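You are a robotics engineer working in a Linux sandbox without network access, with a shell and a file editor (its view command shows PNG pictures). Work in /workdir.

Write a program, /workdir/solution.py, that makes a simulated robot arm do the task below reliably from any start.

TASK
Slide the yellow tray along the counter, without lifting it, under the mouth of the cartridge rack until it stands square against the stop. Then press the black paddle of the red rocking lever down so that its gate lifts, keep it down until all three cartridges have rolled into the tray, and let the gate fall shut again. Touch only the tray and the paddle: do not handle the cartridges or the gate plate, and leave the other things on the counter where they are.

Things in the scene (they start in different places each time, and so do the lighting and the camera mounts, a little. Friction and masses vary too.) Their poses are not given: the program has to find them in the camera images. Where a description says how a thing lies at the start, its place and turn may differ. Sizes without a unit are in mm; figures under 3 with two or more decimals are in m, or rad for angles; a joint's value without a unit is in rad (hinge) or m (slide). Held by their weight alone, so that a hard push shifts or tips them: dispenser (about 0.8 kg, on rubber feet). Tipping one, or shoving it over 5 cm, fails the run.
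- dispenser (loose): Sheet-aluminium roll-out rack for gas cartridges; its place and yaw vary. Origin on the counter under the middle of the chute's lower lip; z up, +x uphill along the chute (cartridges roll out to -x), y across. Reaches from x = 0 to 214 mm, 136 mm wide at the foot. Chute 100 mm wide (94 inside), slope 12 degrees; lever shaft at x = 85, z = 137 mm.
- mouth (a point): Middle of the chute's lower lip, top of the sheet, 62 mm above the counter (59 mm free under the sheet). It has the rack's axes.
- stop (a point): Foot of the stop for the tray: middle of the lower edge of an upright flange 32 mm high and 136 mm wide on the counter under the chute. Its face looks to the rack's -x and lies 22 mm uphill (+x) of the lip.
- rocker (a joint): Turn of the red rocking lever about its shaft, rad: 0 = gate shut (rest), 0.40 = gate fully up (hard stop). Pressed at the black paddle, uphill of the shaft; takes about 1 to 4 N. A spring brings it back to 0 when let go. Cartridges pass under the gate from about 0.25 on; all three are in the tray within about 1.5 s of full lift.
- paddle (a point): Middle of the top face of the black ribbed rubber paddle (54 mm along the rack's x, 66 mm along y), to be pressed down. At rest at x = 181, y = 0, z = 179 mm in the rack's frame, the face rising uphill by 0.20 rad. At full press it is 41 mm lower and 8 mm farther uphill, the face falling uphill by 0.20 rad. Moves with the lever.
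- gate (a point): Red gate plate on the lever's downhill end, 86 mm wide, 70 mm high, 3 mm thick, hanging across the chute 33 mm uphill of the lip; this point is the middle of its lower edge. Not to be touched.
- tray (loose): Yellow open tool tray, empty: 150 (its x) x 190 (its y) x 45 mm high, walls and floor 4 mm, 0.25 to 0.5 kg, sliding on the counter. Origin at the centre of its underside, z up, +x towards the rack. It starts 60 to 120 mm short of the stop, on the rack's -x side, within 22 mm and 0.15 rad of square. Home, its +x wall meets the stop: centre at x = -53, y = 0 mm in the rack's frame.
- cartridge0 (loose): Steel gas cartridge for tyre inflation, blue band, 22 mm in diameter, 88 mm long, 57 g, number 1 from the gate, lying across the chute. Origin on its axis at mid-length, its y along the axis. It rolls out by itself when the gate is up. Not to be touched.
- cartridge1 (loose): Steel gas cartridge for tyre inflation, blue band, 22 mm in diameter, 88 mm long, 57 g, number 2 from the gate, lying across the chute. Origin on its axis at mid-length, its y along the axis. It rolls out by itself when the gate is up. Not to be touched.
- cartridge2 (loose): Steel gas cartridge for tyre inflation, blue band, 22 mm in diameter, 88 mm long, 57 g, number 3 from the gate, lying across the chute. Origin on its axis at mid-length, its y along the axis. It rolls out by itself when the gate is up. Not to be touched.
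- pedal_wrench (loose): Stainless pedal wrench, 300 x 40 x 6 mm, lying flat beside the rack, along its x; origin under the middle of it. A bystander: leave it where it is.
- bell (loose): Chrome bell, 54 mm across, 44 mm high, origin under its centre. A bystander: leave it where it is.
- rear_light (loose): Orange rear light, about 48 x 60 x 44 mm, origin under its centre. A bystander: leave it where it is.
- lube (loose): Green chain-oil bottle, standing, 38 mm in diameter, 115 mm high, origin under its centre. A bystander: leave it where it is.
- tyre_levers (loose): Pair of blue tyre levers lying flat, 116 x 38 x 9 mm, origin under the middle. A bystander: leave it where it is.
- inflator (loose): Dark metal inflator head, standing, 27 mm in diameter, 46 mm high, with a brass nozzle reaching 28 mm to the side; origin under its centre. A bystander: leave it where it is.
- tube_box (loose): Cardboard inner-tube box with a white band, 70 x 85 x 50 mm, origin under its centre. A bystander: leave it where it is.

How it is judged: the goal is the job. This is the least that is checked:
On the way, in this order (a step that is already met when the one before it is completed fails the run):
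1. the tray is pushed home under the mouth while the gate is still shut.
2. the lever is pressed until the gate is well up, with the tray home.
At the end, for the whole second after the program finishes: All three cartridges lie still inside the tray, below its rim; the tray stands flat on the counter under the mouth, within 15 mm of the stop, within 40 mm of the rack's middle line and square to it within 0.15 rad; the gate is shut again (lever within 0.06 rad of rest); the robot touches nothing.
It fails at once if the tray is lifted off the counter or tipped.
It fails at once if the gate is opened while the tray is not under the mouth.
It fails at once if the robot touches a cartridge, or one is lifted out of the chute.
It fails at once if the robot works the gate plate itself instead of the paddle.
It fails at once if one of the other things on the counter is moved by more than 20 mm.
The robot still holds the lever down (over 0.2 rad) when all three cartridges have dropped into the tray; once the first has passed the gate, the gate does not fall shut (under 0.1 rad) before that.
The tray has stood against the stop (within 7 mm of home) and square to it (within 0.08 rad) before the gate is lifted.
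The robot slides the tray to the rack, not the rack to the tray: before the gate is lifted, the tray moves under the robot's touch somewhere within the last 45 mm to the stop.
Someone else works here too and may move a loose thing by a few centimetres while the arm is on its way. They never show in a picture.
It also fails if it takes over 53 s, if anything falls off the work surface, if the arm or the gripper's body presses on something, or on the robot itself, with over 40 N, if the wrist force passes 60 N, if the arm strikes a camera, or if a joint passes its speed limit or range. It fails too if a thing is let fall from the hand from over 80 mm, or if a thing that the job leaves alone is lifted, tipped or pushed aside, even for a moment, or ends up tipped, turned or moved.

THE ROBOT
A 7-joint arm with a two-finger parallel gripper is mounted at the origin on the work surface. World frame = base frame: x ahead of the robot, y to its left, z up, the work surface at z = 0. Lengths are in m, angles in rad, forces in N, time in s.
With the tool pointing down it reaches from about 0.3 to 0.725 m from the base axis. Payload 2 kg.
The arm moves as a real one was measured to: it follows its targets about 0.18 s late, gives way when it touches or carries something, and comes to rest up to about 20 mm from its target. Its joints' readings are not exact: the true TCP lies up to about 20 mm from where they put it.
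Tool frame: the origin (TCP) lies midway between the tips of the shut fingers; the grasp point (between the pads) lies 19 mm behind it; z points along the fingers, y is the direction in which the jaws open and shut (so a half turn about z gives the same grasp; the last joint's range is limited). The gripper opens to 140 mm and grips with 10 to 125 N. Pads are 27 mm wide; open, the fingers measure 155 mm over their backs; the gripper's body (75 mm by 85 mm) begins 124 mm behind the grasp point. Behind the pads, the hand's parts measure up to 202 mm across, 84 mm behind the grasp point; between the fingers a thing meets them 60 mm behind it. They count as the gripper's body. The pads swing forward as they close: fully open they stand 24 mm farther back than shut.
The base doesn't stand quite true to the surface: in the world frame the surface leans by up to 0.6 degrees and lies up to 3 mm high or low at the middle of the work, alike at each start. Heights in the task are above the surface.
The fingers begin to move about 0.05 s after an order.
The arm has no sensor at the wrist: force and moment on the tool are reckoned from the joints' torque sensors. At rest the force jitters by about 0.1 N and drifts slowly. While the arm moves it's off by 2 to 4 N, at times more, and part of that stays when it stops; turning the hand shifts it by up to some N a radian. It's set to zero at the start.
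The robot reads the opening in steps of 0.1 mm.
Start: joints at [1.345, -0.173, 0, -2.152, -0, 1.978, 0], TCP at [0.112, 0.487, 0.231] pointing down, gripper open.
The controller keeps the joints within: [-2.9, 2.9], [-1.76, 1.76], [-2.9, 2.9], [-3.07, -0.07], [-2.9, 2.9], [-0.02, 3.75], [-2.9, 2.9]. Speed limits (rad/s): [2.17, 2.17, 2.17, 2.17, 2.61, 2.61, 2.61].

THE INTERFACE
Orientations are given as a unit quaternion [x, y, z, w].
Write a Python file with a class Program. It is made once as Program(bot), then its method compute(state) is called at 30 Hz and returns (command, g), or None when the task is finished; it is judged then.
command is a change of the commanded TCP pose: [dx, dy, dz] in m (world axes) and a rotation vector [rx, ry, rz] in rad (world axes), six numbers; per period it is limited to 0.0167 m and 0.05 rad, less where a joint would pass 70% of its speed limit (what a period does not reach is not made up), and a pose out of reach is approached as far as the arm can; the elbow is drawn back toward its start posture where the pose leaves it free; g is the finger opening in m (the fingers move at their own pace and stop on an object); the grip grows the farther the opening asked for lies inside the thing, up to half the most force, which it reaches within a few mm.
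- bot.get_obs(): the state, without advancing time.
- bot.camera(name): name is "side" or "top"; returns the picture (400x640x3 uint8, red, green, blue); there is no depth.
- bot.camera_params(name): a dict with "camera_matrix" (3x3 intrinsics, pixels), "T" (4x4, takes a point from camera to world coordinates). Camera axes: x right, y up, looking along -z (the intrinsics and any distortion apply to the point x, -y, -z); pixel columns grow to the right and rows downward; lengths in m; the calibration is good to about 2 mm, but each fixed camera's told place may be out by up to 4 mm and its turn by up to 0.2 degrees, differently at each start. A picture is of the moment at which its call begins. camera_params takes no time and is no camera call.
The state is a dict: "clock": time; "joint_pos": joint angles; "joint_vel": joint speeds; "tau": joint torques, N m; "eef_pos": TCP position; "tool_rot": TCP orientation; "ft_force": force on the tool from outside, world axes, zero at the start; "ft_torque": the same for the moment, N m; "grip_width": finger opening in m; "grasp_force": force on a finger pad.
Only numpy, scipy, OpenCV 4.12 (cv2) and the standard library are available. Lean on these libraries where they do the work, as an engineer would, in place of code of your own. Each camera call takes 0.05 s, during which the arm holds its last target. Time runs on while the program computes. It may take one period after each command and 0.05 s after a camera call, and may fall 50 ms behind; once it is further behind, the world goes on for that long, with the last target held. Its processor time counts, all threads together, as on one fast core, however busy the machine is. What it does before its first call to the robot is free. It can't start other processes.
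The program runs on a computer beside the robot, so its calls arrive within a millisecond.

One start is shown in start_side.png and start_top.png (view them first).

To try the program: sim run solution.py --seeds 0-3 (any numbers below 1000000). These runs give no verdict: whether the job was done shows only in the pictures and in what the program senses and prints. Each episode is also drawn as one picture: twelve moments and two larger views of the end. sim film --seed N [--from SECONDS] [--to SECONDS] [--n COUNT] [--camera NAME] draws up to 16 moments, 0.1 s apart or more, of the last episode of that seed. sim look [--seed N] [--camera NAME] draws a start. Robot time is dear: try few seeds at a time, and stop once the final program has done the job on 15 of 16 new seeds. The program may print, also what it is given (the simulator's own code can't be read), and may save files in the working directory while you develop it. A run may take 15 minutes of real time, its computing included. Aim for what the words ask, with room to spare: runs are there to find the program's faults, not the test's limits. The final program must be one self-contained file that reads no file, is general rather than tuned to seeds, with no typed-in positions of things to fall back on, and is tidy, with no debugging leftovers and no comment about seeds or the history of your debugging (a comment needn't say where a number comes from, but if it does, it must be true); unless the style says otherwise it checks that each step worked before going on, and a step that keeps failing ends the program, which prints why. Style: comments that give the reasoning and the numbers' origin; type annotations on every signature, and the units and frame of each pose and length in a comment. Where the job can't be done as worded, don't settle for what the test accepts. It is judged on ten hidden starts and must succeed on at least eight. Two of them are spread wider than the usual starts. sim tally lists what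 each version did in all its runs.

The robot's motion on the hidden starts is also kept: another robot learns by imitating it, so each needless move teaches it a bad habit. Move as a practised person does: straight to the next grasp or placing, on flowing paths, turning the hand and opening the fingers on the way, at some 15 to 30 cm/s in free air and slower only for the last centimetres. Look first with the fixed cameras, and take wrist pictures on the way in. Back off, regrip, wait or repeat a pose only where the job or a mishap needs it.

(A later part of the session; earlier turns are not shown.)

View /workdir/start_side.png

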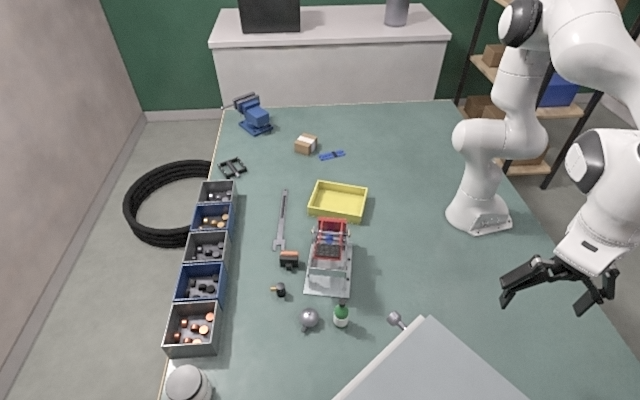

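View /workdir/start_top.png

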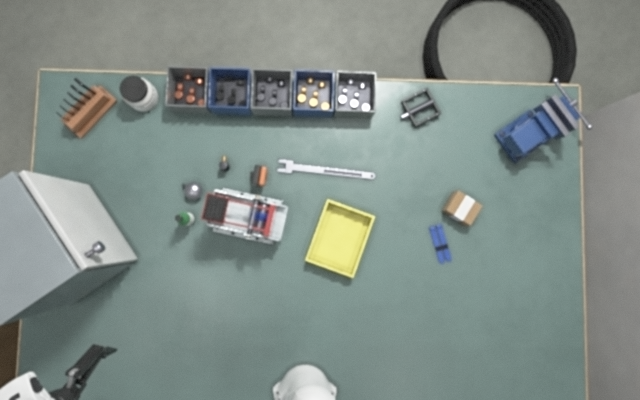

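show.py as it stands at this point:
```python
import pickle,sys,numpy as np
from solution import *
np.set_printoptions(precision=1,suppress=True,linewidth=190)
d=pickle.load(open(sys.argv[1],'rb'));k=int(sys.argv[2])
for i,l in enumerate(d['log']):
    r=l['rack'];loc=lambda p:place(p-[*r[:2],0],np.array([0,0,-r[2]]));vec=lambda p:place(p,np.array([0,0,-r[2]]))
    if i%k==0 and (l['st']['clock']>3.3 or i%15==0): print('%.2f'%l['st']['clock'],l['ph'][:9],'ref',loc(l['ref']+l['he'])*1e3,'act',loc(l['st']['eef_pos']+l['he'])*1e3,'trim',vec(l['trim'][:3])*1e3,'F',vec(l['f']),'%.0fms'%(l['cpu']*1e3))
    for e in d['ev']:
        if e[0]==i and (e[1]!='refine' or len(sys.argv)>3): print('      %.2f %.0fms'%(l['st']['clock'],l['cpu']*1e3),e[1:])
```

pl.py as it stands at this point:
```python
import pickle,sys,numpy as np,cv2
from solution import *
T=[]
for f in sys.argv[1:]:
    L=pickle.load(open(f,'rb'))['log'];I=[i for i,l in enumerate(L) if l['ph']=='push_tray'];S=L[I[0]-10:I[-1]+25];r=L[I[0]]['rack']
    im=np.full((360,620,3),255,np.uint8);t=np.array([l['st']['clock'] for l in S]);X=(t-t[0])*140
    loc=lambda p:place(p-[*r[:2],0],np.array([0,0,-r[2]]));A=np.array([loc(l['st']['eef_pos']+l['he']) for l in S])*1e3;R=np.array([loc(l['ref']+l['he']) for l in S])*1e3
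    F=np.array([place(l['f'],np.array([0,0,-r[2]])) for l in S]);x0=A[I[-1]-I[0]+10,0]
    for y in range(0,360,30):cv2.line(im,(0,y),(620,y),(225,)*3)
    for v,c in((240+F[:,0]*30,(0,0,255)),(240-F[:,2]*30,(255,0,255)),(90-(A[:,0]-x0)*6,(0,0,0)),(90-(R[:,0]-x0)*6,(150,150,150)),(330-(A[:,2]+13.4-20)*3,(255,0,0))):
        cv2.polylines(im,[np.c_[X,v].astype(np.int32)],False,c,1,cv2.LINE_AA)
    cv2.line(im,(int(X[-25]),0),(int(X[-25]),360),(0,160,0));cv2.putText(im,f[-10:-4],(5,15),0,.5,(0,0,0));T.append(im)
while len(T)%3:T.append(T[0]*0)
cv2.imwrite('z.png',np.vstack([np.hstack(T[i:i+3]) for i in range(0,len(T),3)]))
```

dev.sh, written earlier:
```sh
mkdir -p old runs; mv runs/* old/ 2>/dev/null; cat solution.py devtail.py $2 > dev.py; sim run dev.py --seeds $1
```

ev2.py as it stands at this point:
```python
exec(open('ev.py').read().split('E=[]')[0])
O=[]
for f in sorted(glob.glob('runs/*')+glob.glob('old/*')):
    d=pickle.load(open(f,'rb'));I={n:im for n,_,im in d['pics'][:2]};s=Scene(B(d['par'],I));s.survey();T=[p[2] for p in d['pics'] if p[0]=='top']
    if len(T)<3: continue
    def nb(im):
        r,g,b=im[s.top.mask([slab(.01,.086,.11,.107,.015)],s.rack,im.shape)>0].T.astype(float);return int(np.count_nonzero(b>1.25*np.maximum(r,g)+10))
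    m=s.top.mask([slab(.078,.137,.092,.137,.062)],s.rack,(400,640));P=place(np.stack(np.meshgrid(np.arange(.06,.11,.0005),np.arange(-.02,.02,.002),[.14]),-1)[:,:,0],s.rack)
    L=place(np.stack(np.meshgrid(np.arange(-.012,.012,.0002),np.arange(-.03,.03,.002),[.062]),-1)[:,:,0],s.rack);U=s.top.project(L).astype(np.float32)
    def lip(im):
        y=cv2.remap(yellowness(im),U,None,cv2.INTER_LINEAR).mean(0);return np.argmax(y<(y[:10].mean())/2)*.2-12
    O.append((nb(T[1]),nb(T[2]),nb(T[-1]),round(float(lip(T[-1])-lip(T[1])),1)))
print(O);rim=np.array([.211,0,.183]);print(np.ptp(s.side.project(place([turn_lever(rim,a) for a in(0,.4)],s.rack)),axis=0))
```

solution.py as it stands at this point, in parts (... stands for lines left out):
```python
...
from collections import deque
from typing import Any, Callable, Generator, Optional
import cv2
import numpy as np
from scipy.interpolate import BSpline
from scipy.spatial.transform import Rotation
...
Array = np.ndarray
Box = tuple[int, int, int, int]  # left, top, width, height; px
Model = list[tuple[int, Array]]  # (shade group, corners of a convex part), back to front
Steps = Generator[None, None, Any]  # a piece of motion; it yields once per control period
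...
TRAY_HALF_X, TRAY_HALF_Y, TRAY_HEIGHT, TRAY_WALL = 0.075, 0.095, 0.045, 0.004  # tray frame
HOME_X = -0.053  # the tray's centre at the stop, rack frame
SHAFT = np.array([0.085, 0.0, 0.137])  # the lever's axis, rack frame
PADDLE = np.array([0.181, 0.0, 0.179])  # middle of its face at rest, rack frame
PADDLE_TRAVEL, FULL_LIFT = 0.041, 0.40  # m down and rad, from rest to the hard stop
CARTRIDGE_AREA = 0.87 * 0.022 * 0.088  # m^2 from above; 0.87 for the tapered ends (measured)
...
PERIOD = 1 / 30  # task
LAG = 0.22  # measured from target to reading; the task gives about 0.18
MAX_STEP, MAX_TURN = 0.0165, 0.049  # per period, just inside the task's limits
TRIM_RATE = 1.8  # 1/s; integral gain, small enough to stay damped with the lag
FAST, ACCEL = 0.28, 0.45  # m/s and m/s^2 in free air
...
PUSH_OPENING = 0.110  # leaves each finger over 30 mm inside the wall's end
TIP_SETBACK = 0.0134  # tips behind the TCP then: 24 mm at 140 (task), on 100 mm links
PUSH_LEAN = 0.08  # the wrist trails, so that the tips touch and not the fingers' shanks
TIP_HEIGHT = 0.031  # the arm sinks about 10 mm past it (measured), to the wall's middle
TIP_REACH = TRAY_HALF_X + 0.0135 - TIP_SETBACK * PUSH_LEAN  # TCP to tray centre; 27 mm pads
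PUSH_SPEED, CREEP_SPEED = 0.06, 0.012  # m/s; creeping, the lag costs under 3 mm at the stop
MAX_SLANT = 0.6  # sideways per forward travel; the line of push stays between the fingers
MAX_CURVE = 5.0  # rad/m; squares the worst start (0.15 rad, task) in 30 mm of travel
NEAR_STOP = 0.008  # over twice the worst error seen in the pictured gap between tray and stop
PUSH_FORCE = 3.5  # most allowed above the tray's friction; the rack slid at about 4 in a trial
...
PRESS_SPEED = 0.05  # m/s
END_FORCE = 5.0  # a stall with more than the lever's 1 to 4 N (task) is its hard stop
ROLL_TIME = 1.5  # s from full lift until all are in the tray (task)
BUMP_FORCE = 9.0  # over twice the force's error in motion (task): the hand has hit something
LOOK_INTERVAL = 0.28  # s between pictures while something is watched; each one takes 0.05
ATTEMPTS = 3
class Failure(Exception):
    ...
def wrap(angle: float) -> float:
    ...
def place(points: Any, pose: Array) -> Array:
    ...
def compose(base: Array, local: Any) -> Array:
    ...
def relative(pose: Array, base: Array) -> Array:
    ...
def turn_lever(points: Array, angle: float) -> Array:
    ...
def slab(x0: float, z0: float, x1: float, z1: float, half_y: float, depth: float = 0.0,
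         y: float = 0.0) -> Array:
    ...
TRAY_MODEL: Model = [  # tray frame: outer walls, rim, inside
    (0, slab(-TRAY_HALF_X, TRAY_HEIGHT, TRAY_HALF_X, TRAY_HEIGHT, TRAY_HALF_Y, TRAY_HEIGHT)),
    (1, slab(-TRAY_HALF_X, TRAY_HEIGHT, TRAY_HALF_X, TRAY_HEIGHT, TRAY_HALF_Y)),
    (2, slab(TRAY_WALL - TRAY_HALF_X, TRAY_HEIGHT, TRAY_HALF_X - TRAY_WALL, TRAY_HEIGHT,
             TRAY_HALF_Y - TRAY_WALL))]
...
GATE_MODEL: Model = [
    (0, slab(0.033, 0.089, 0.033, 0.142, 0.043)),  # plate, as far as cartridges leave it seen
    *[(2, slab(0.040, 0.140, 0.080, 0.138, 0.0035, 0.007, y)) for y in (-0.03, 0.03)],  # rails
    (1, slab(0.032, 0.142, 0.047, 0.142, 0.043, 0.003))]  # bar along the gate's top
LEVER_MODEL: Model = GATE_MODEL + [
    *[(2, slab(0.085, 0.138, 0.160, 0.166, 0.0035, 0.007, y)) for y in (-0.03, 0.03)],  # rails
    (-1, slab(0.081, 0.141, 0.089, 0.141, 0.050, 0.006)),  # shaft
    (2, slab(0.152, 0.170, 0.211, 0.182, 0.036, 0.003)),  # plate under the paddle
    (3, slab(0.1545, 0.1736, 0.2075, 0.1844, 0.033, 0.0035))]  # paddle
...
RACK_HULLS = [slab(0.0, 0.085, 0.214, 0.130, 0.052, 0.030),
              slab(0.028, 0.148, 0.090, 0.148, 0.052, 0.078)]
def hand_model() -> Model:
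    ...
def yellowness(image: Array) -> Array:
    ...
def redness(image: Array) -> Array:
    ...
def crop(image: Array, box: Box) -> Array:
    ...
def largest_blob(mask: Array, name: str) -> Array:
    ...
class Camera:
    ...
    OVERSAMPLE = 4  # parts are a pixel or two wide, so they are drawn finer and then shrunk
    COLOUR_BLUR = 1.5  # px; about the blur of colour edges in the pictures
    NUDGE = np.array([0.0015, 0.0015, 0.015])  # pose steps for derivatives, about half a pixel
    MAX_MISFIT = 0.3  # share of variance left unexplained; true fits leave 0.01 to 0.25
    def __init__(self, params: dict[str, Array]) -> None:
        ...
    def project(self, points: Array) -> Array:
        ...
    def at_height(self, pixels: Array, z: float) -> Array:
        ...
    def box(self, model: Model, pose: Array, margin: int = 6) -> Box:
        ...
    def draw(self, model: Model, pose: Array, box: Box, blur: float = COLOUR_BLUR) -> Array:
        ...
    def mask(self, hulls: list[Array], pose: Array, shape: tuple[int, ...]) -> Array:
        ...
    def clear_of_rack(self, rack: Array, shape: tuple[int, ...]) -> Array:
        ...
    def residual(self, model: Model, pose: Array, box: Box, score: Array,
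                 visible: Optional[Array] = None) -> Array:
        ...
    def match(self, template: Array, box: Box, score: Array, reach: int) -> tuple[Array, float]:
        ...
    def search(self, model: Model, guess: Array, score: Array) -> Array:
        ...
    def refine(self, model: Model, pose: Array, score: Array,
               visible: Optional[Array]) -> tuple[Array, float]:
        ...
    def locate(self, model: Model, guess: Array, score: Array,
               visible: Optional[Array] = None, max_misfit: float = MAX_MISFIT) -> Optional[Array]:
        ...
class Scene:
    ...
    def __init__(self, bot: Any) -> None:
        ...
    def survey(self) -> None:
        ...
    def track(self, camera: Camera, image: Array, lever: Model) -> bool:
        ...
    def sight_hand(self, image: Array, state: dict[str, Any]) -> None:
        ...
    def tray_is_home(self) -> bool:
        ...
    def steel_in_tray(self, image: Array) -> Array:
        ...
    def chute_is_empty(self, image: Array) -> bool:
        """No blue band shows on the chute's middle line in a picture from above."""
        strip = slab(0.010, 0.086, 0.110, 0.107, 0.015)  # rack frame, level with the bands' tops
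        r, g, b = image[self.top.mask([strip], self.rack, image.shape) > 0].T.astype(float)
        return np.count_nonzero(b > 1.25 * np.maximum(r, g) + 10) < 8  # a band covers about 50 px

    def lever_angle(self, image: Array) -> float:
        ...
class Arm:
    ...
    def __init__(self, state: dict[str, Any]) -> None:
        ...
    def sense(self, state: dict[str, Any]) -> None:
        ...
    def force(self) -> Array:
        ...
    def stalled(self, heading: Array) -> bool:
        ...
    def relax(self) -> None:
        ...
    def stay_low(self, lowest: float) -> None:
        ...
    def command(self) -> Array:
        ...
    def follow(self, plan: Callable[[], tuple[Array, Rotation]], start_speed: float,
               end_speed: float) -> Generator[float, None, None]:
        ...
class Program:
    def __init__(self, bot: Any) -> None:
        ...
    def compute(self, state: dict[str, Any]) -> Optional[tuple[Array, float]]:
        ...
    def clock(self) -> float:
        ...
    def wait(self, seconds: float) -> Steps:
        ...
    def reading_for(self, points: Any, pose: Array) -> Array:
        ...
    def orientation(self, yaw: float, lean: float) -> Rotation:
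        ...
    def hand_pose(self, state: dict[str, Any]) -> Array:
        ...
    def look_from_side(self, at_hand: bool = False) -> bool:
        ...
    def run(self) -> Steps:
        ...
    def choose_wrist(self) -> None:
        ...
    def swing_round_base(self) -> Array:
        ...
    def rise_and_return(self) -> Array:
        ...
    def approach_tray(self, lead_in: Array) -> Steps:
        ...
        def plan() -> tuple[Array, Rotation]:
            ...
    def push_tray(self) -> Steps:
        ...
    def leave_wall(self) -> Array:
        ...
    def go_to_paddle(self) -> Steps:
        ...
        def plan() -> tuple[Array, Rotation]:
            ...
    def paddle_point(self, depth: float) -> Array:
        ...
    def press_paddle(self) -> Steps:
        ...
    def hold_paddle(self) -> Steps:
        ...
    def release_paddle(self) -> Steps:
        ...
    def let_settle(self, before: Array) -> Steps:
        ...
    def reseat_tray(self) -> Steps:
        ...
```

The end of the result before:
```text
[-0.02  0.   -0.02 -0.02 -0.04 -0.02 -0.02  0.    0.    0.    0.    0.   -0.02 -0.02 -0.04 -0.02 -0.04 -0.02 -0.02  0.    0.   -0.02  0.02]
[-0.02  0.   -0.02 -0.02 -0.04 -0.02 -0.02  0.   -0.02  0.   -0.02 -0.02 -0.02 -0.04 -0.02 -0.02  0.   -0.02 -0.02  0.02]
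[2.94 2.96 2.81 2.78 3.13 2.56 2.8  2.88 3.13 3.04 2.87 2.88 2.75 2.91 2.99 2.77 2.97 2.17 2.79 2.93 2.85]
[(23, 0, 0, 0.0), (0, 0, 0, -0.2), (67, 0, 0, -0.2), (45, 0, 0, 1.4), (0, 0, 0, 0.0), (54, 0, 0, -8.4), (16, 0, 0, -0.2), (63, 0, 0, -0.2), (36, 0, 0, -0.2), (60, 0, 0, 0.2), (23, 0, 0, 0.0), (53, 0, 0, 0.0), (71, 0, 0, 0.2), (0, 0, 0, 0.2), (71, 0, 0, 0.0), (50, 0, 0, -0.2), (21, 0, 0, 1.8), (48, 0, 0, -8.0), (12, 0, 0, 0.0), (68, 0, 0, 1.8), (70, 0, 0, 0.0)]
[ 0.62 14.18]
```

```bash
cd /workdir; export OMP_NUM_THREADS=1 OPENBLAS_NUM_THREADS=1; sed -i 's/return int(np.count_nonzero(b>1.25\*np.maximum(r,g)+10))/return int(np.sort(b-np.maximum(r,g))[-8])/' ev2.py; python3 ev2.py
```

```text
[(28, 1, 1, 0.0), (25, 2, 3, -0.2), (57, -1, -2, -0.2), (33, 1, 1, 1.4), (21, 0, 0, 0.0), (34, 5, 5, -8.4), (32, -2, -1, -0.2), (44, 3, 4, -0.2), (36, 0, 0, -0.2), (39, 0, 0, 0.2), (33, 4, 4, 0.0), (44, -2, -2, 0.0), (44, 2, 2, 0.2), (15, 3, 3, 0.2), (50, 3, 4, 0.0), (43, 3, 3, -0.2), (24, -1, -1, 1.8), (40, 1, 2, -8.0), (33, 1, 1, 0.0), (47, 0, 0, 1.8), (59, 1, 1, 0.0)]
[ 0.62 14.18]
```

```bash
cd /workdir; cp edh.py ed.py; cat >> ed.py <<'E'
rep("        return np.count_nonzero(b > 1.25 * np.maximum(r, g) + 10) < 8  # a band covers about 50 px","""        # The 8th bluest pixel measured 15 grey levels or more with cartridges, 5 or less without.
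        return np.count_nonzero(b - np.maximum(r, g) > 10) < 8""")
open('solution.py','w').write(s)
E
python3 ed.py; sh dev.sh 20-22 | grep -v drawn; python3 summ.py runs/*; python3 show.py $(ls runs/* | head -1) 3 | grep -E 'press|hold|relea' | cut -c1-150
```

```text
seed 20: ran (13.13 s)
  peaks (forces smoothed over 0.04 s; joint_speed as a share of its limit): {'wrist_N': 8.69, 'joint_speed': 0.3}
  printed:
    r_472013
seed 21: ran (13.47 s)
  peaks (forces smoothed over 0.04 s; joint_speed as a share of its limit): {'wrist_N': 8.09, 'joint_speed': 0.36}
  printed:
    r_512711
seed 22: ran (14.17 s)
  peaks (forces smoothed over 0.04 s; joint_speed as a share of its limit): {'wrist_N': 8.47, 'joint_speed': 0.3}
  printed:
    r_540682
3 run
runs/r_472013.pkl rack,tray0 ([472.0, 58.9, 1606.3], [-124.0, -18.6, -142.5]) he [-3.6  4.  -4.4] 3 3
   [('appro', 0.0), ('push_', 4.1), ('go_to', 5.9), ('press', 8.3), ('hold_', 9.9), ('relea', 10.5), ('end', 11.7)] cpu 35
   track [(-124, -19, -150), (-124, -19, -150), (-124, -18, -148), (-124, -18, -150), (-123, -18, -149), (-120, -18, -117), (-107, -19, -97), (-86, -13, -52), (-67, -3, -8), (-57, 1, 19), (-56, 2, 17), (-55, 2, 23), (-55, 1, 25), (-57, 1, 27)]
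   gate vs start [array([-0.7,  0.7,  1.7]), array([-0.7,  0.7,  1.6]), array([ 0.3, -0.1, 16.4])] tray end [-56.9   0.9  27.4] tipz 22..42 maxmisfit 0.087
   press at [190.9  -1.  145.2] F [-1.8 -0.2 10.3] [3.24, 3.18, 3.18] [True, True, True] [-0.020000000000000004] q7min -2.04
runs/r_512711.pkl rack,tray0 ([512.7, 169.9, 1327.6], [-160.8, -11.8, -53.2]) he [-4.2  7.7 -7.9] 3 3
   [('appro', 0.0), ('push_', 3.7), ('go_to', 6.2), ('press', 8.6), ('hold_', 10.2), ('relea', 10.8), ('end', 12.0)] cpu 32
   track [(-160, -12, -52), (-161, -12, -53), (-160, -12, -53), (-160, -12, -52), (-160, -12, -51), (-156, -11, -28), (-143, -11, -3), (-124, -12, -1), (-105, -10, -4), (-87, -8, 2), (-70, -6, 2), (-59, -3, -1), (-56, -2, -1), (-56, -2, -1), (-56, -3, -5), (-56, -3, -2)]
   gate vs start [array([-0.8,  0.4, -6.4]), array([-0.4,  0.2, -0.6]), array([ 0.4, -0.3, 12.3])] tray end [-56.2  -3.3  -2.4] tipz 24..42 maxmisfit 0.081
   press at [191.2  -2.8 142.6] F [-0.3  1.7  8. ] [2.64, 2.69, 2.66] [True, True, True] [-0.04000000000000001] q7min -1.65
runs/r_540682.pkl rack,tray0 ([540.7, 0.1, 1656.7], [-147.5, -17.7, 129.5]) he [-3.1  5.  -6.4] 3 3
   [('appro', 0.0), ('push_', 4.6), ('go_to', 7.0), ('press', 9.3), ('hold_', 10.9), ('relea', 11.5), ('end', 12.7)] cpu 30
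   track [(-148, -18, 147), (-147, -17, 142), (-148, -18, 146), (-148, -18, 144), (-148, -18, 139), (-147, -18, 158), (-132, -13, 124), (-111, -6, 85), (-94, -1, 53), (-76, 0, 7), (-62, 2, -9), (-55, 2, -8), (-54, 2, -6), (-54, 2, -8), (-54, 2, 2), (-56, 2, -1)]
   gate vs start [array([-0.8, -0.1,  1.2]), array([-0.9, -0.3,  2.5]), array([ 2.7, -0.3, -6.3])] tray end [-56.3   2.3  -1. ] tipz 20..34 maxmisfit 0.076
   press at [190.1   0.7 142.7] F [-0.6 -0.2  9.8] [3.24, 3.22, 3.2] [True, True, True] [0.0] q7min -2.40
8.45 press_pad ref [181.   -0.  189.5] act [181.5   8.2 209.3] trim [-1.2 -3.1  4.5] F [0.7 2.  0.9] 0ms
8.55 press_pad ref [181.   -0.  184.5] act [181.6   5.5 200.9] trim [-1.3 -4.1  3.5] F [0.7 0.1 0.5] 0ms
8.65 press_pad ref [181.   -0.  179.5] act [181.2   2.5 194.5] trim [-1.3 -4.6  2.9] F [0.8 0.1 0.7] 0ms
8.75 press_pad ref [182.8   0.  174.5] act [180.7   0.7 189. ] trim [-1.3 -4.7  2.7] F [0.3 0.9 1. ] 0ms
8.85 press_pad ref [184.5  -0.  169.5] act [181.1  -0.  184. ] trim [-1.3 -4.7  2.7] F [0.4 0.8 1.5] 0ms
8.95 press_pad ref [186.    0.  164.5] act [182.7  -0.1 179.8] trim [-1.3 -4.7  2.7] F [-0.3  1.1  1.9] 0ms
9.05 press_pad ref [187.2   0.  159.5] act [184.3  -0.1 175.5] trim [-1.3 -4.7  2.7] F [-1.1  0.9  2. ] 0ms
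9.15 press_pad ref [188.2  -0.  154.5] act [185.6  -0.2 171.1] trim [-1.3 -4.7  2.7] F [-0.9  0.4  2.2] 0ms
9.25 press_pad ref [189.   -0.  149.5] act [186.9  -0.3 166.3] trim [-1.3 -4.7  2.7] F [0.1 1.  2.3] 0ms
9.35 press_pad ref [189.5   0.  144.5] act [188.   -0.4 161.5] trim [-1.3 -4.7  2.7] F [0.7 1.  3.1] 0ms
9.45 press_pad ref [189.7  -0.  139.5] act [189.   -0.5 156.9] trim [-1.3 -4.7  2.7] F [0.2 0.4 4.3] 0ms
9.55 press_pad ref [189.8  -0.  136.1] act [189.8  -0.5 152.4] trim [-1.3 -4.7  2.7] F [ 0.6 -0.3  4.7] 0ms
9.65 press_pad ref [189.8  -0.  133.6] act [190.3  -0.6 147.9] trim [-1.3 -4.7  2.7] F [ 1.1 -0.2  4.2] 0ms
9.75 press_pad ref [189.8  -0.  131.1] act [190.6  -0.8 145.1] trim [-1.3 -4.7  2.7] F [0.6 0.2 6.1] 0ms
9.85 press_pad ref [189.8  -0.  128.6] act [190.8  -1.  145.3] trim [-1.3 -4.7  2.7] F [0.2 1.  9.6] 0ms
9.95 hold_padd ref [189.8  -0.  133.3] act [190.8  -1.  145.2] trim [-1.3 -4.7  2.7] F [0.  1.4 9.6] 0ms
10.05 hold_padd ref [189.8  -0.  133.3] act [190.9  -1.  145.2] trim [-1.3 -4.7  2.7] F [-0.1  1.7 10.1] 0ms
10.15 hold_padd ref [189.8  -0.  133.3] act [190.8  -1.  145.2] trim [-1.3 -4.7  2.7] F [-0.1  1.9 10.3] 0ms
10.30 hold_padd ref [189.8  -0.  133.3] act [190.9  -1.  145.2] trim [-1.3 -4.7  2.7] F [-0.2  1.9 10.3] 0ms
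10.40 hold_padd ref [189.8  -0.  133.3] act [190.9  -1.  145.2] trim [-1.3 -4.7  2.7] F [-0.2  1.8 10.3] 0ms
10.50 release_p ref [189.7  -0.  133.8] act [190.9  -1.  145.2] trim [-1.3 -4.7  2.7] F [-0.2  1.8 10.3] 6ms
10.65 release_p ref [188.7   0.  143.1] act [190.9  -1.  145.2] trim [-1.3 -4.7  2.7] F [-0.2  1.9 10.2] 0ms
10.75 release_p ref [187.1  -0.  154.3] act [190.9  -1.2 145.6] trim [-1.3 -4.7  2.7] F [-0.2  2.   9.1] 0ms
10.85 release_p ref [184.9  -0.  169.9] act [190.9  -1.4 146.3] trim [-1.3 -4.7  2.7] F [0.  2.5 5.6] 0ms
10.95 release_p ref [182.7  -0.  189.6] act [190.6  -2.3 149.2] trim [-1.3 -4.7  2.7] F [0.8 2.6 2.7] 0ms
11.05 release_p ref [181.5  -0.  206.8] act [189.2  -3.  158.7] trim [-1.3 -4.7  2.7] F [0.9 3.1 1.2] 0ms
11.15 release_p ref [181.1   0.  219.4] act [186.5  -4.5 175.5] trim [-1.3 -4.7  2.7] F [-0.5  2.7  0.7] 0ms
11.25 release_p ref [181.  -0. 227.] act [184.3  -6.5 195.1] trim [-1.3 -4.7  2.7] F [0.2 1.4 1.2] 0ms
11.35 release_p ref [181.  -0. 229.] act [183.3  -7.4 212.1] trim [-1.3 -4.7  2.7] F [0.8 0.9 2. ] 0ms
11.45 release_p ref [181.  -0. 229.] act [183.3  -7.4 223.1] trim [-1.3 -4.7  2.7] F [0.4 0.2 1.9] 0ms
11.55 release_p ref [181.  -0. 229.] act [183.8  -7.3 227.4] trim [-1.3 -4.7  2.7] F [0.3 0.5 0.9] 0ms
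11.65 release_p ref [181.  -0. 229.] act [183.9  -7.  227.6] trim [-1.3 -4.7  2.7] F [0.8 0.3 0.7] 0ms
```

```bash
cd /workdir; python3 pl.py runs/*; python3 - <<'E'
import pickle,glob
from solution import *
np.set_printoptions(precision=2,suppress=True,linewidth=200)
for f in sorted(glob.glob('runs/*')):
    L=pickle.load(open(f,'rb'))['log'];I=[i for i,l in enumerate(L) if l['ph']=='push_tray'][-1];r=L[I]['rack'];h=np.array([np.cos(r[2]),np.sin(r[2]),0])
    S=L[I-14:I+9];print(f,np.array([(l['st']['eef_pos']-L[I]['st']['eef_pos'])@h*1e3 for l in S]),np.array([-l['st']['ft_force']@h for l in S]),sep='\n')
E
```

View /workdir/z.png

```text
runs/r_472013.pkl
[-8.19 -6.73 -5.5  -4.5  -3.67 -2.95 -2.32 -0.95 -0.52 -0.18 -0.1  -0.1  -0.07 -0.06  0.    0.01  0.04  0.08  0.03 -0.11 -0.3  -0.63 -1.26]
[ 1.16  0.65  0.46  0.7   0.7   0.81  0.7   0.32  0.09  0.15  0.91  0.9   1.15  1.29  1.92  1.79  1.9   2.16  1.57  0.17 -0.81 -1.13 -0.65]
runs/r_512711.pkl
[-10.36  -8.68  -7.28  -6.12  -5.08  -4.11  -3.21  -1.35  -0.78  -0.33  -0.01  -0.04  -0.03  -0.02   0.    -0.    -0.     0.02  -0.05  -0.17  -0.31  -0.59  -1.18]
[-0.81 -1.59 -1.53 -0.62 -1.26 -1.2  -1.02 -0.18 -0.39 -0.33  1.3   1.01  1.01  1.26  1.65  1.8   1.79  2.31  1.6   0.24 -0.28 -0.68 -0.8 ]
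runs/r_540682.pkl
[-8.19 -5.52 -4.64 -3.89 -3.29 -2.78 -2.29 -1.81 -0.53 -0.05 -0.07 -0.05 -0.03 -0.02  0.    0.03  0.04  0.05 -0.1  -0.36 -0.82 -1.61 -2.84]
[ 1.45  0.83  0.88  1.36  1.42  1.72  1.92  2.34  2.42  3.32  2.54  2.72  3.05  3.3   3.44  3.42  3.39  3.45  2.11  0.81  0.51  0.33 -0.4 ]
```

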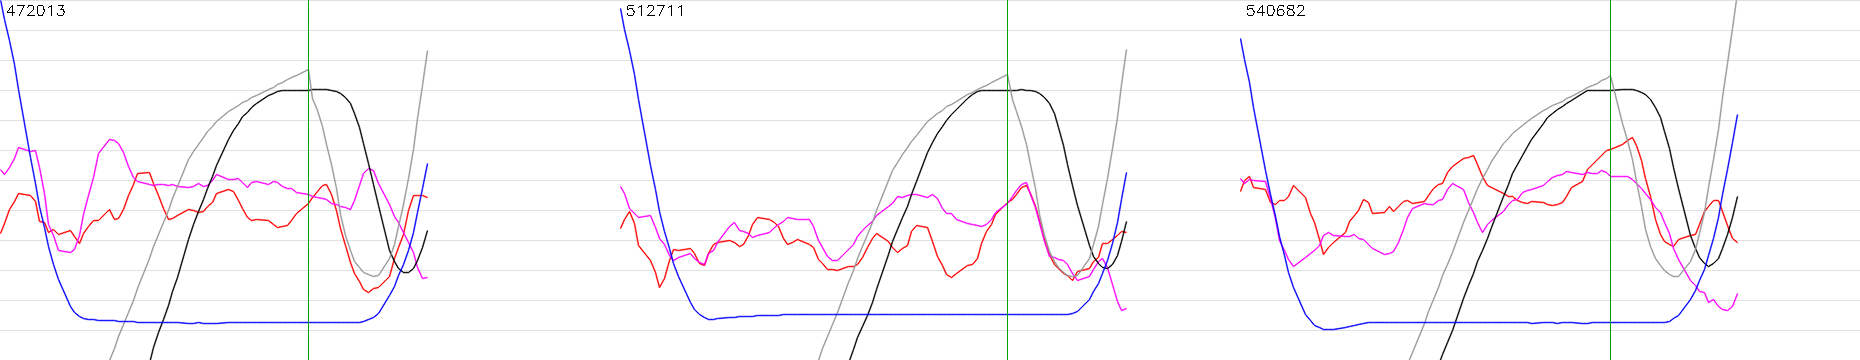

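```bash
cd /workdir; sim run solution.py --seeds 5000-5007; sim run solution.py --seeds 5008-5015; python3 - <<'E'
import glob,cv2,numpy as np
F=[glob.glob(f'/workdir/pics/film_*_{s}.png') for s in range(5000,5016)];print([len(f) for f in F])
T=[]
for s,f in zip(range(5000,5016),F):
    if not f: continue
    im=cv2.imread(f[-1]);z=cv2.resize(im[790:990,150:480],None,fx=1.5,fy=1.5,interpolation=cv2.INTER_CUBIC);cv2.putText(z,str(s),(5,15),0,.5,(0,0,255));T.append(z)
while len(T)%4:T.append(T[0]*0)
cv2.imwrite('/workdir/z.png',np.vstack([np.hstack(T[i:i+4]) for i in range(0,len(T),4)]))
E
```

View /workdir/z.png

```text
seed 5000: ran (13.02 s)
  peaks (forces smoothed over 0.04 s; joint_speed as a share of its limit): {'wrist_N': 9.18, 'joint_speed': 0.4}
seed 5001: ran (13.43 s)
  peaks (forces smoothed over 0.04 s; joint_speed as a share of its limit): {'wrist_N': 9.8, 'joint_speed': 0.31}
seed 5002: ran (14.12 s)
  peaks (forces smoothed over 0.04 s; joint_speed as a share of its limit): {'wrist_N': 7.67, 'joint_speed': 0.32}
seed 5003: ran (13.9 s)
  peaks (forces smoothed over 0.04 s; joint_speed as a share of its limit): {'wrist_N': 8.37, 'joint_speed': 0.32}
seed 5004: ran (14.67 s)
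  peaks (forces smoothed over 0.04 s; joint_speed as a share of its limit): {'wrist_N': 8.16, 'joint_speed': 0.3}
seed 5005: ran (14.48 s)
  peaks (forces smoothed over 0.04 s; joint_speed as a share of its limit): {'wrist_N': 8.53, 'joint_speed': 0.26}
seed 5006: ran (14.08 s)
  peaks (forces smoothed over 0.04 s; joint_speed as a share of its limit): {'wrist_N': 9.7, 'joint_speed': 0.3}
seed 5007: ran (13.23 s)
  peaks (forces smoothed over 0.04 s; joint_speed as a share of its limit): {'wrist_N': 8.38, 'joint_speed': 0.29}
seed 5000 drawn, picture: /workdir/pics/film_52_5000.png
seed 5001 drawn, picture: /workdir/pics/film_52_5001.png
seed 5002 drawn, picture: /workdir/pics/film_52_5002.png
seed 5003 drawn, picture: /workdir/pics/film_52_5003.png
seed 5004 drawn, picture: /workdir/pics/film_52_5004.png
seed 5005 drawn, picture: /workdir/pics/film_52_5005.png
seed 5006 drawn, picture: /workdir/pics/film_52_5006.png
seed 5007 drawn, picture: /workdir/pics/film_52_5007.png
8 run
seed 5008: ran (13.88 s)
  peaks (forces smoothed over 0.04 s; joint_speed as a share of its limit): {'wrist_N': 8.39, 'joint_speed': 0.29}
seed 5009: ran (14.67 s)
  peaks (forces smoothed over 0.04 s; joint_speed as a share of its limit): {'wrist_N': 8.68, 'joint_speed': 0.31}
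seed 5010: ran (13.87 s)
  peaks (forces smoothed over 0.04 s; joint_speed as a share of its limit): {'wrist_N': 10.24, 'joint_speed': 0.33}
seed 5011: ran (14.13 s)
  peaks (forces smoothed over 0.04 s; joint_speed as a share of its limit): {'wrist_N': 8.27, 'joint_speed': 0.27}
seed 5012: ran (13.62 s)
  peaks (forces smoothed over 0.04 s; joint_speed as a share of its limit): {'wrist_N': 8.29, 'joint_speed': 0.29}
seed 5013: ran (15.85 s)
  peaks (forces smoothed over 0.04 s; joint_speed as a share of its limit): {'wrist_N': 8.27, 'joint_speed': 0.32}
seed 5014: ran (13.97 s)
  peaks (forces smoothed over 0.04 s; joint_speed as a share of its limit): {'wrist_N': 8.81, 'joint_speed': 0.3}
seed 5015: ran (13.5 s)
  peaks (forces smoothed over 0.04 s; joint_speed as a share of its limit): {'wrist_N': 8.11, 'joint_speed': 0.26}
seed 5008 drawn, picture: /workdir/pics/film_60_5008.png
seed 5009 drawn, picture: /workdir/pics/film_60_5009.png
seed 5010 drawn, picture: /workdir/pics/film_60_5010.png
seed 5011 drawn, picture: /workdir/pics/film_60_5011.png
seed 5012 drawn, picture: /workdir/pics/film_60_5012.png
seed 5013 drawn, picture: /workdir/pics/film_60_5013.png
seed 5014 drawn, picture: /workdir/pics/film_60_5014.png
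seed 5015 drawn, picture: /workdir/pics/film_60_5015.png
8 run
[1, 1, 1, 1, 1, 1, 1, 1, 1, 1, 1, 1, 1, 1, 1, 1]
```

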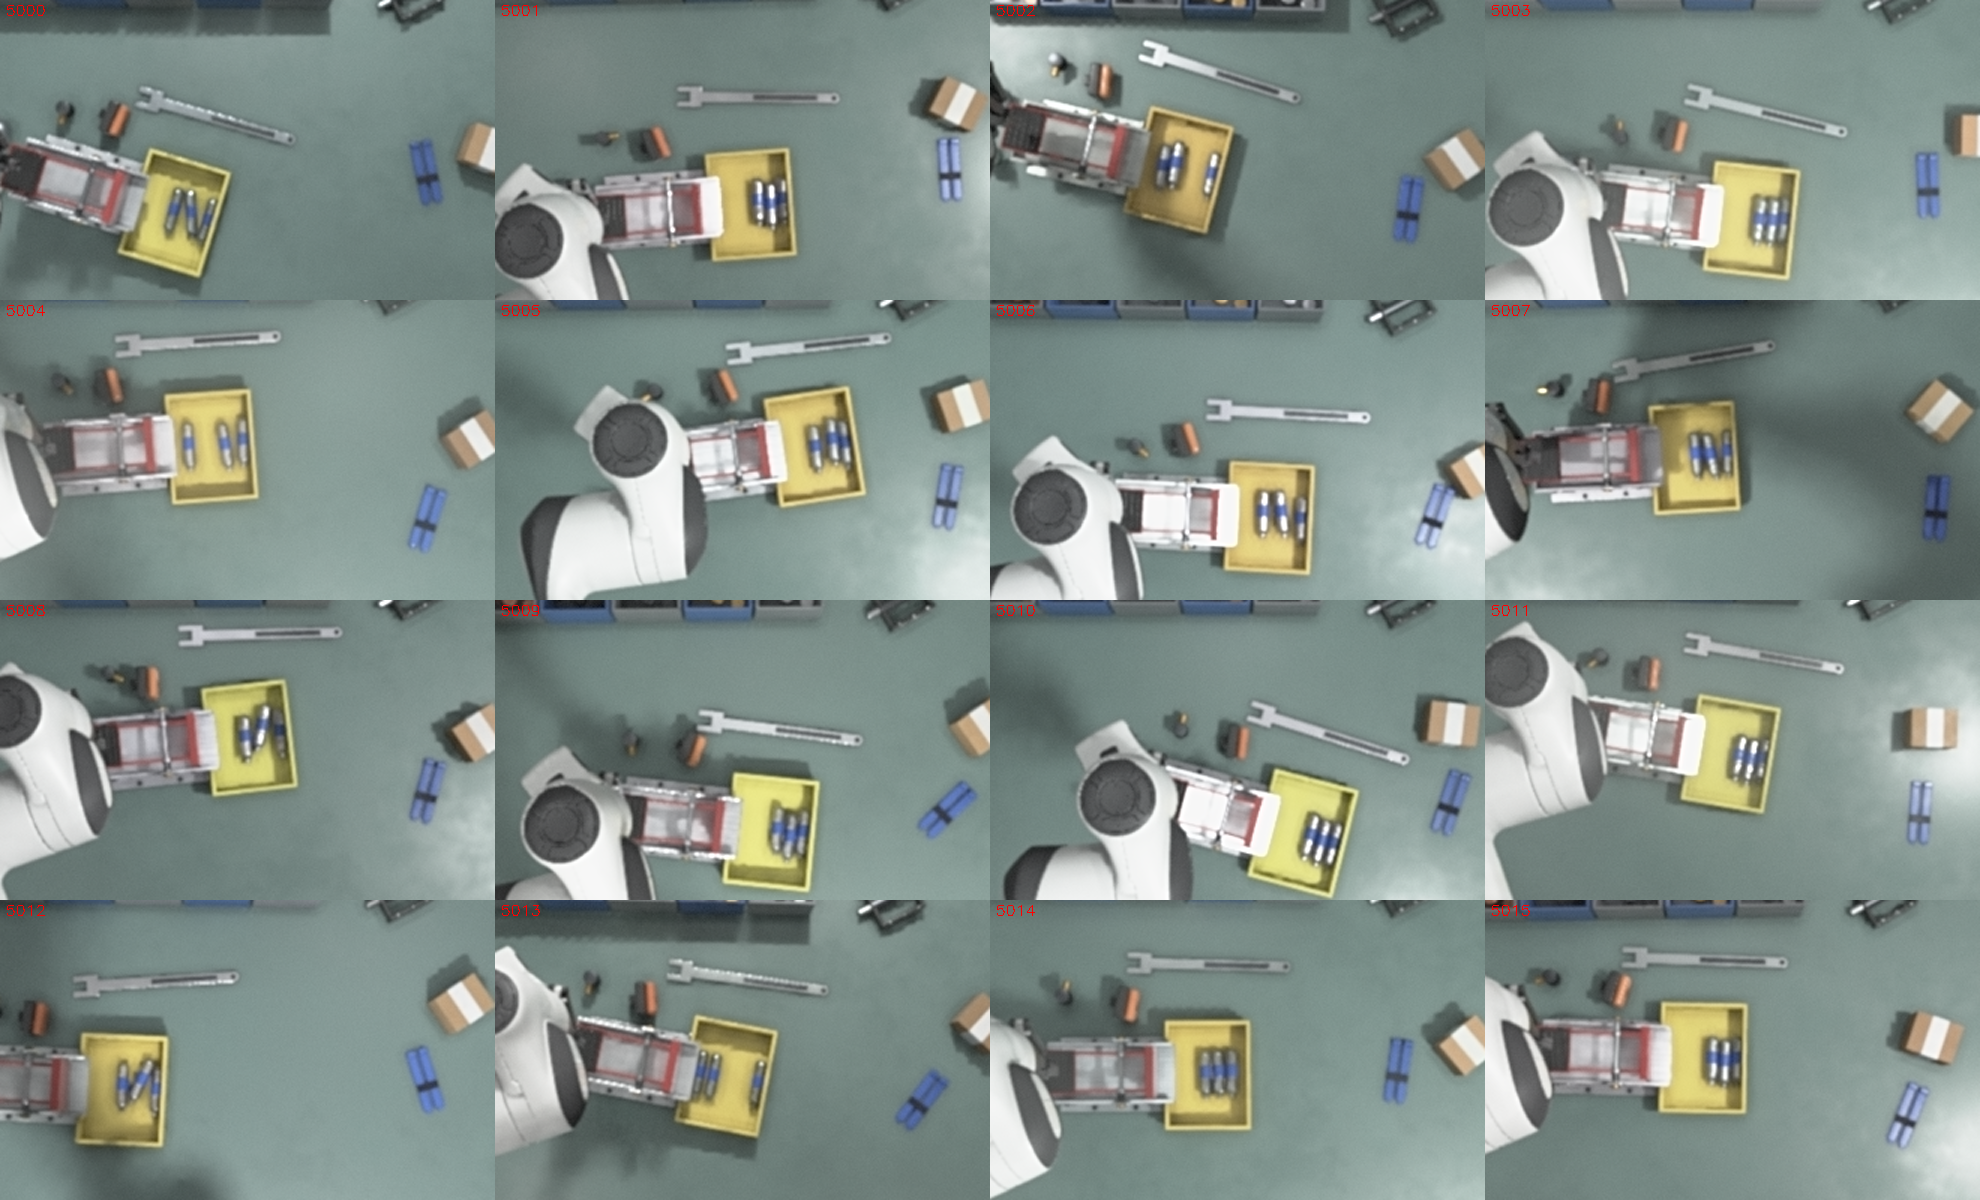

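```bash
cd /workdir; sim film --seed 5005 --from 3.5 --to 13.5 --n 16 --camera side; sim tally solution.py; cp $(ls -t pics/*.png | head -1) z.png; grep -nE "seed|pickle|open\(|debug" solution.py; python3 - <<'E'
import ast
t=ast.parse(open('/workdir/solution.py').read())
print([f.name for f in ast.walk(t) if isinstance(f,ast.FunctionDef) and (f.returns is None or any(a.annotation is None and a.arg!='self' for a in f.args.args))])
E
```

View /workdir/z.png

```text
picture: /workdir/pics/part_0_5005.png
version 1, cap.py: 12 runs, on seeds 0-11; peak wrist force 0 N, highest fall 0 mm, largest shift of a thing to be left alone 0 mm
version 2, ex1.py: 4 runs, on seeds 0-3; peak wrist force 2 N, highest fall 0 mm, largest shift of a thing to be left alone 0 mm
version 3, dev.py: 1 runs, on seeds 0; peak wrist force 12 N, highest fall 33 mm, largest shift of a thing to be left alone 0 mm
version 4, dev.py: 6 runs, on seeds 1-6; peak wrist force 11 N, highest fall 45 mm, largest shift of a thing to be left alone 0 mm
version 5, dev.py: 9 runs, on seeds 7-15; peak wrist force 11 N, highest fall 43 mm, largest shift of a thing to be left alone 0 mm
version 6, dev.py: 3 runs, on seeds 16-18; peak wrist force 10 N, highest fall 40 mm, largest shift of a thing to be left alone 0 mm
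version 7, dev.py: 1 runs, on seeds 19; peak wrist force 10 N, highest fall 33 mm, largest shift of a thing to be left alone 0 mm
version 8, dev.py: 2 runs, on seeds 2,4; peak wrist force 4 N, highest fall 0 mm, largest shift of a thing to be left alone 0 mm
version 9, dev.py: 3 runs, on seeds 136,163,168; peak wrist force 8 N, highest fall 40 mm, largest shift of a thing to be left alone 0 mm
version 10, dev.py: 3 runs, on seeds 20-22; peak wrist force 9 N, highest fall 40 mm, largest shift of a thing to be left alone 0 mm
version 11, solution.py as it stands: 16 runs, on seeds 5000-5015; peak wrist force 10 N, highest fall 42 mm, largest shift of a thing to be left alone 0 mm
[]
```

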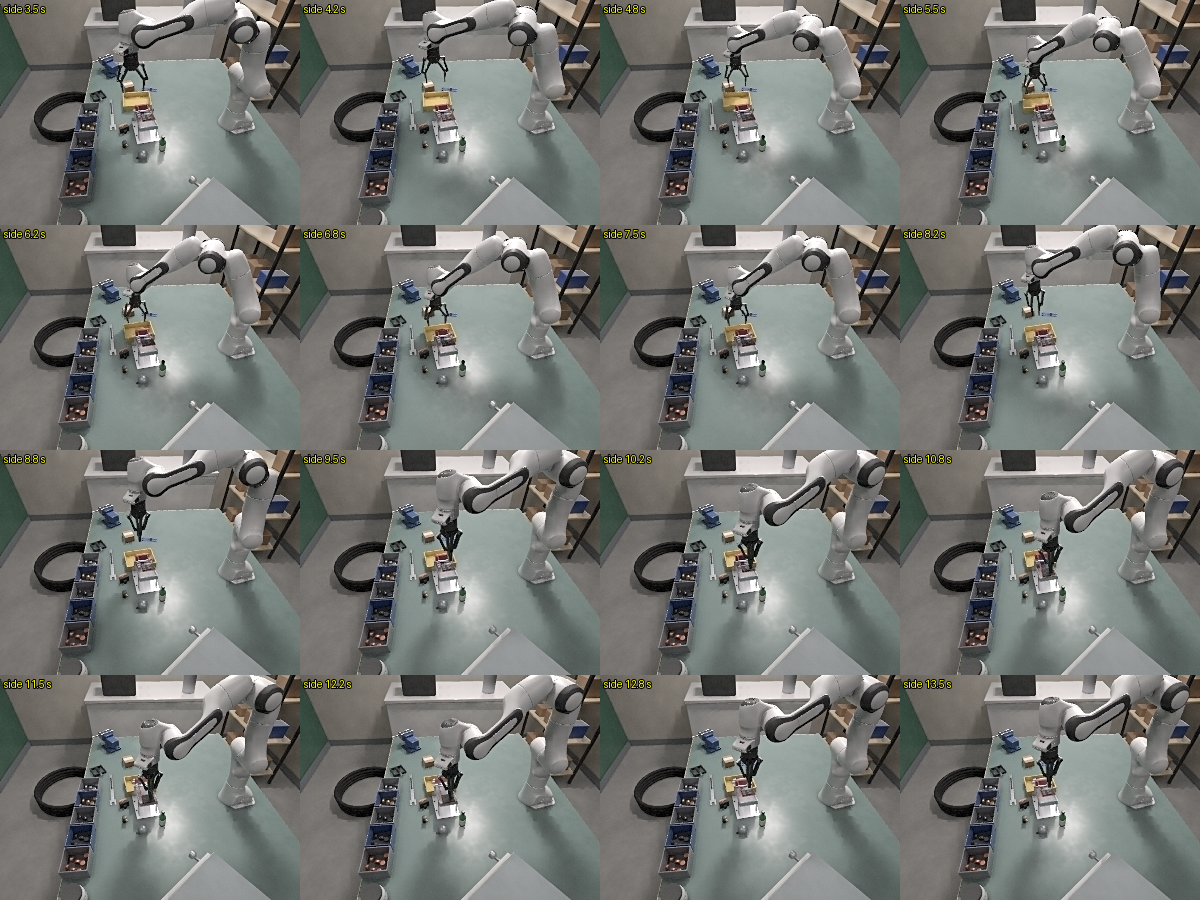

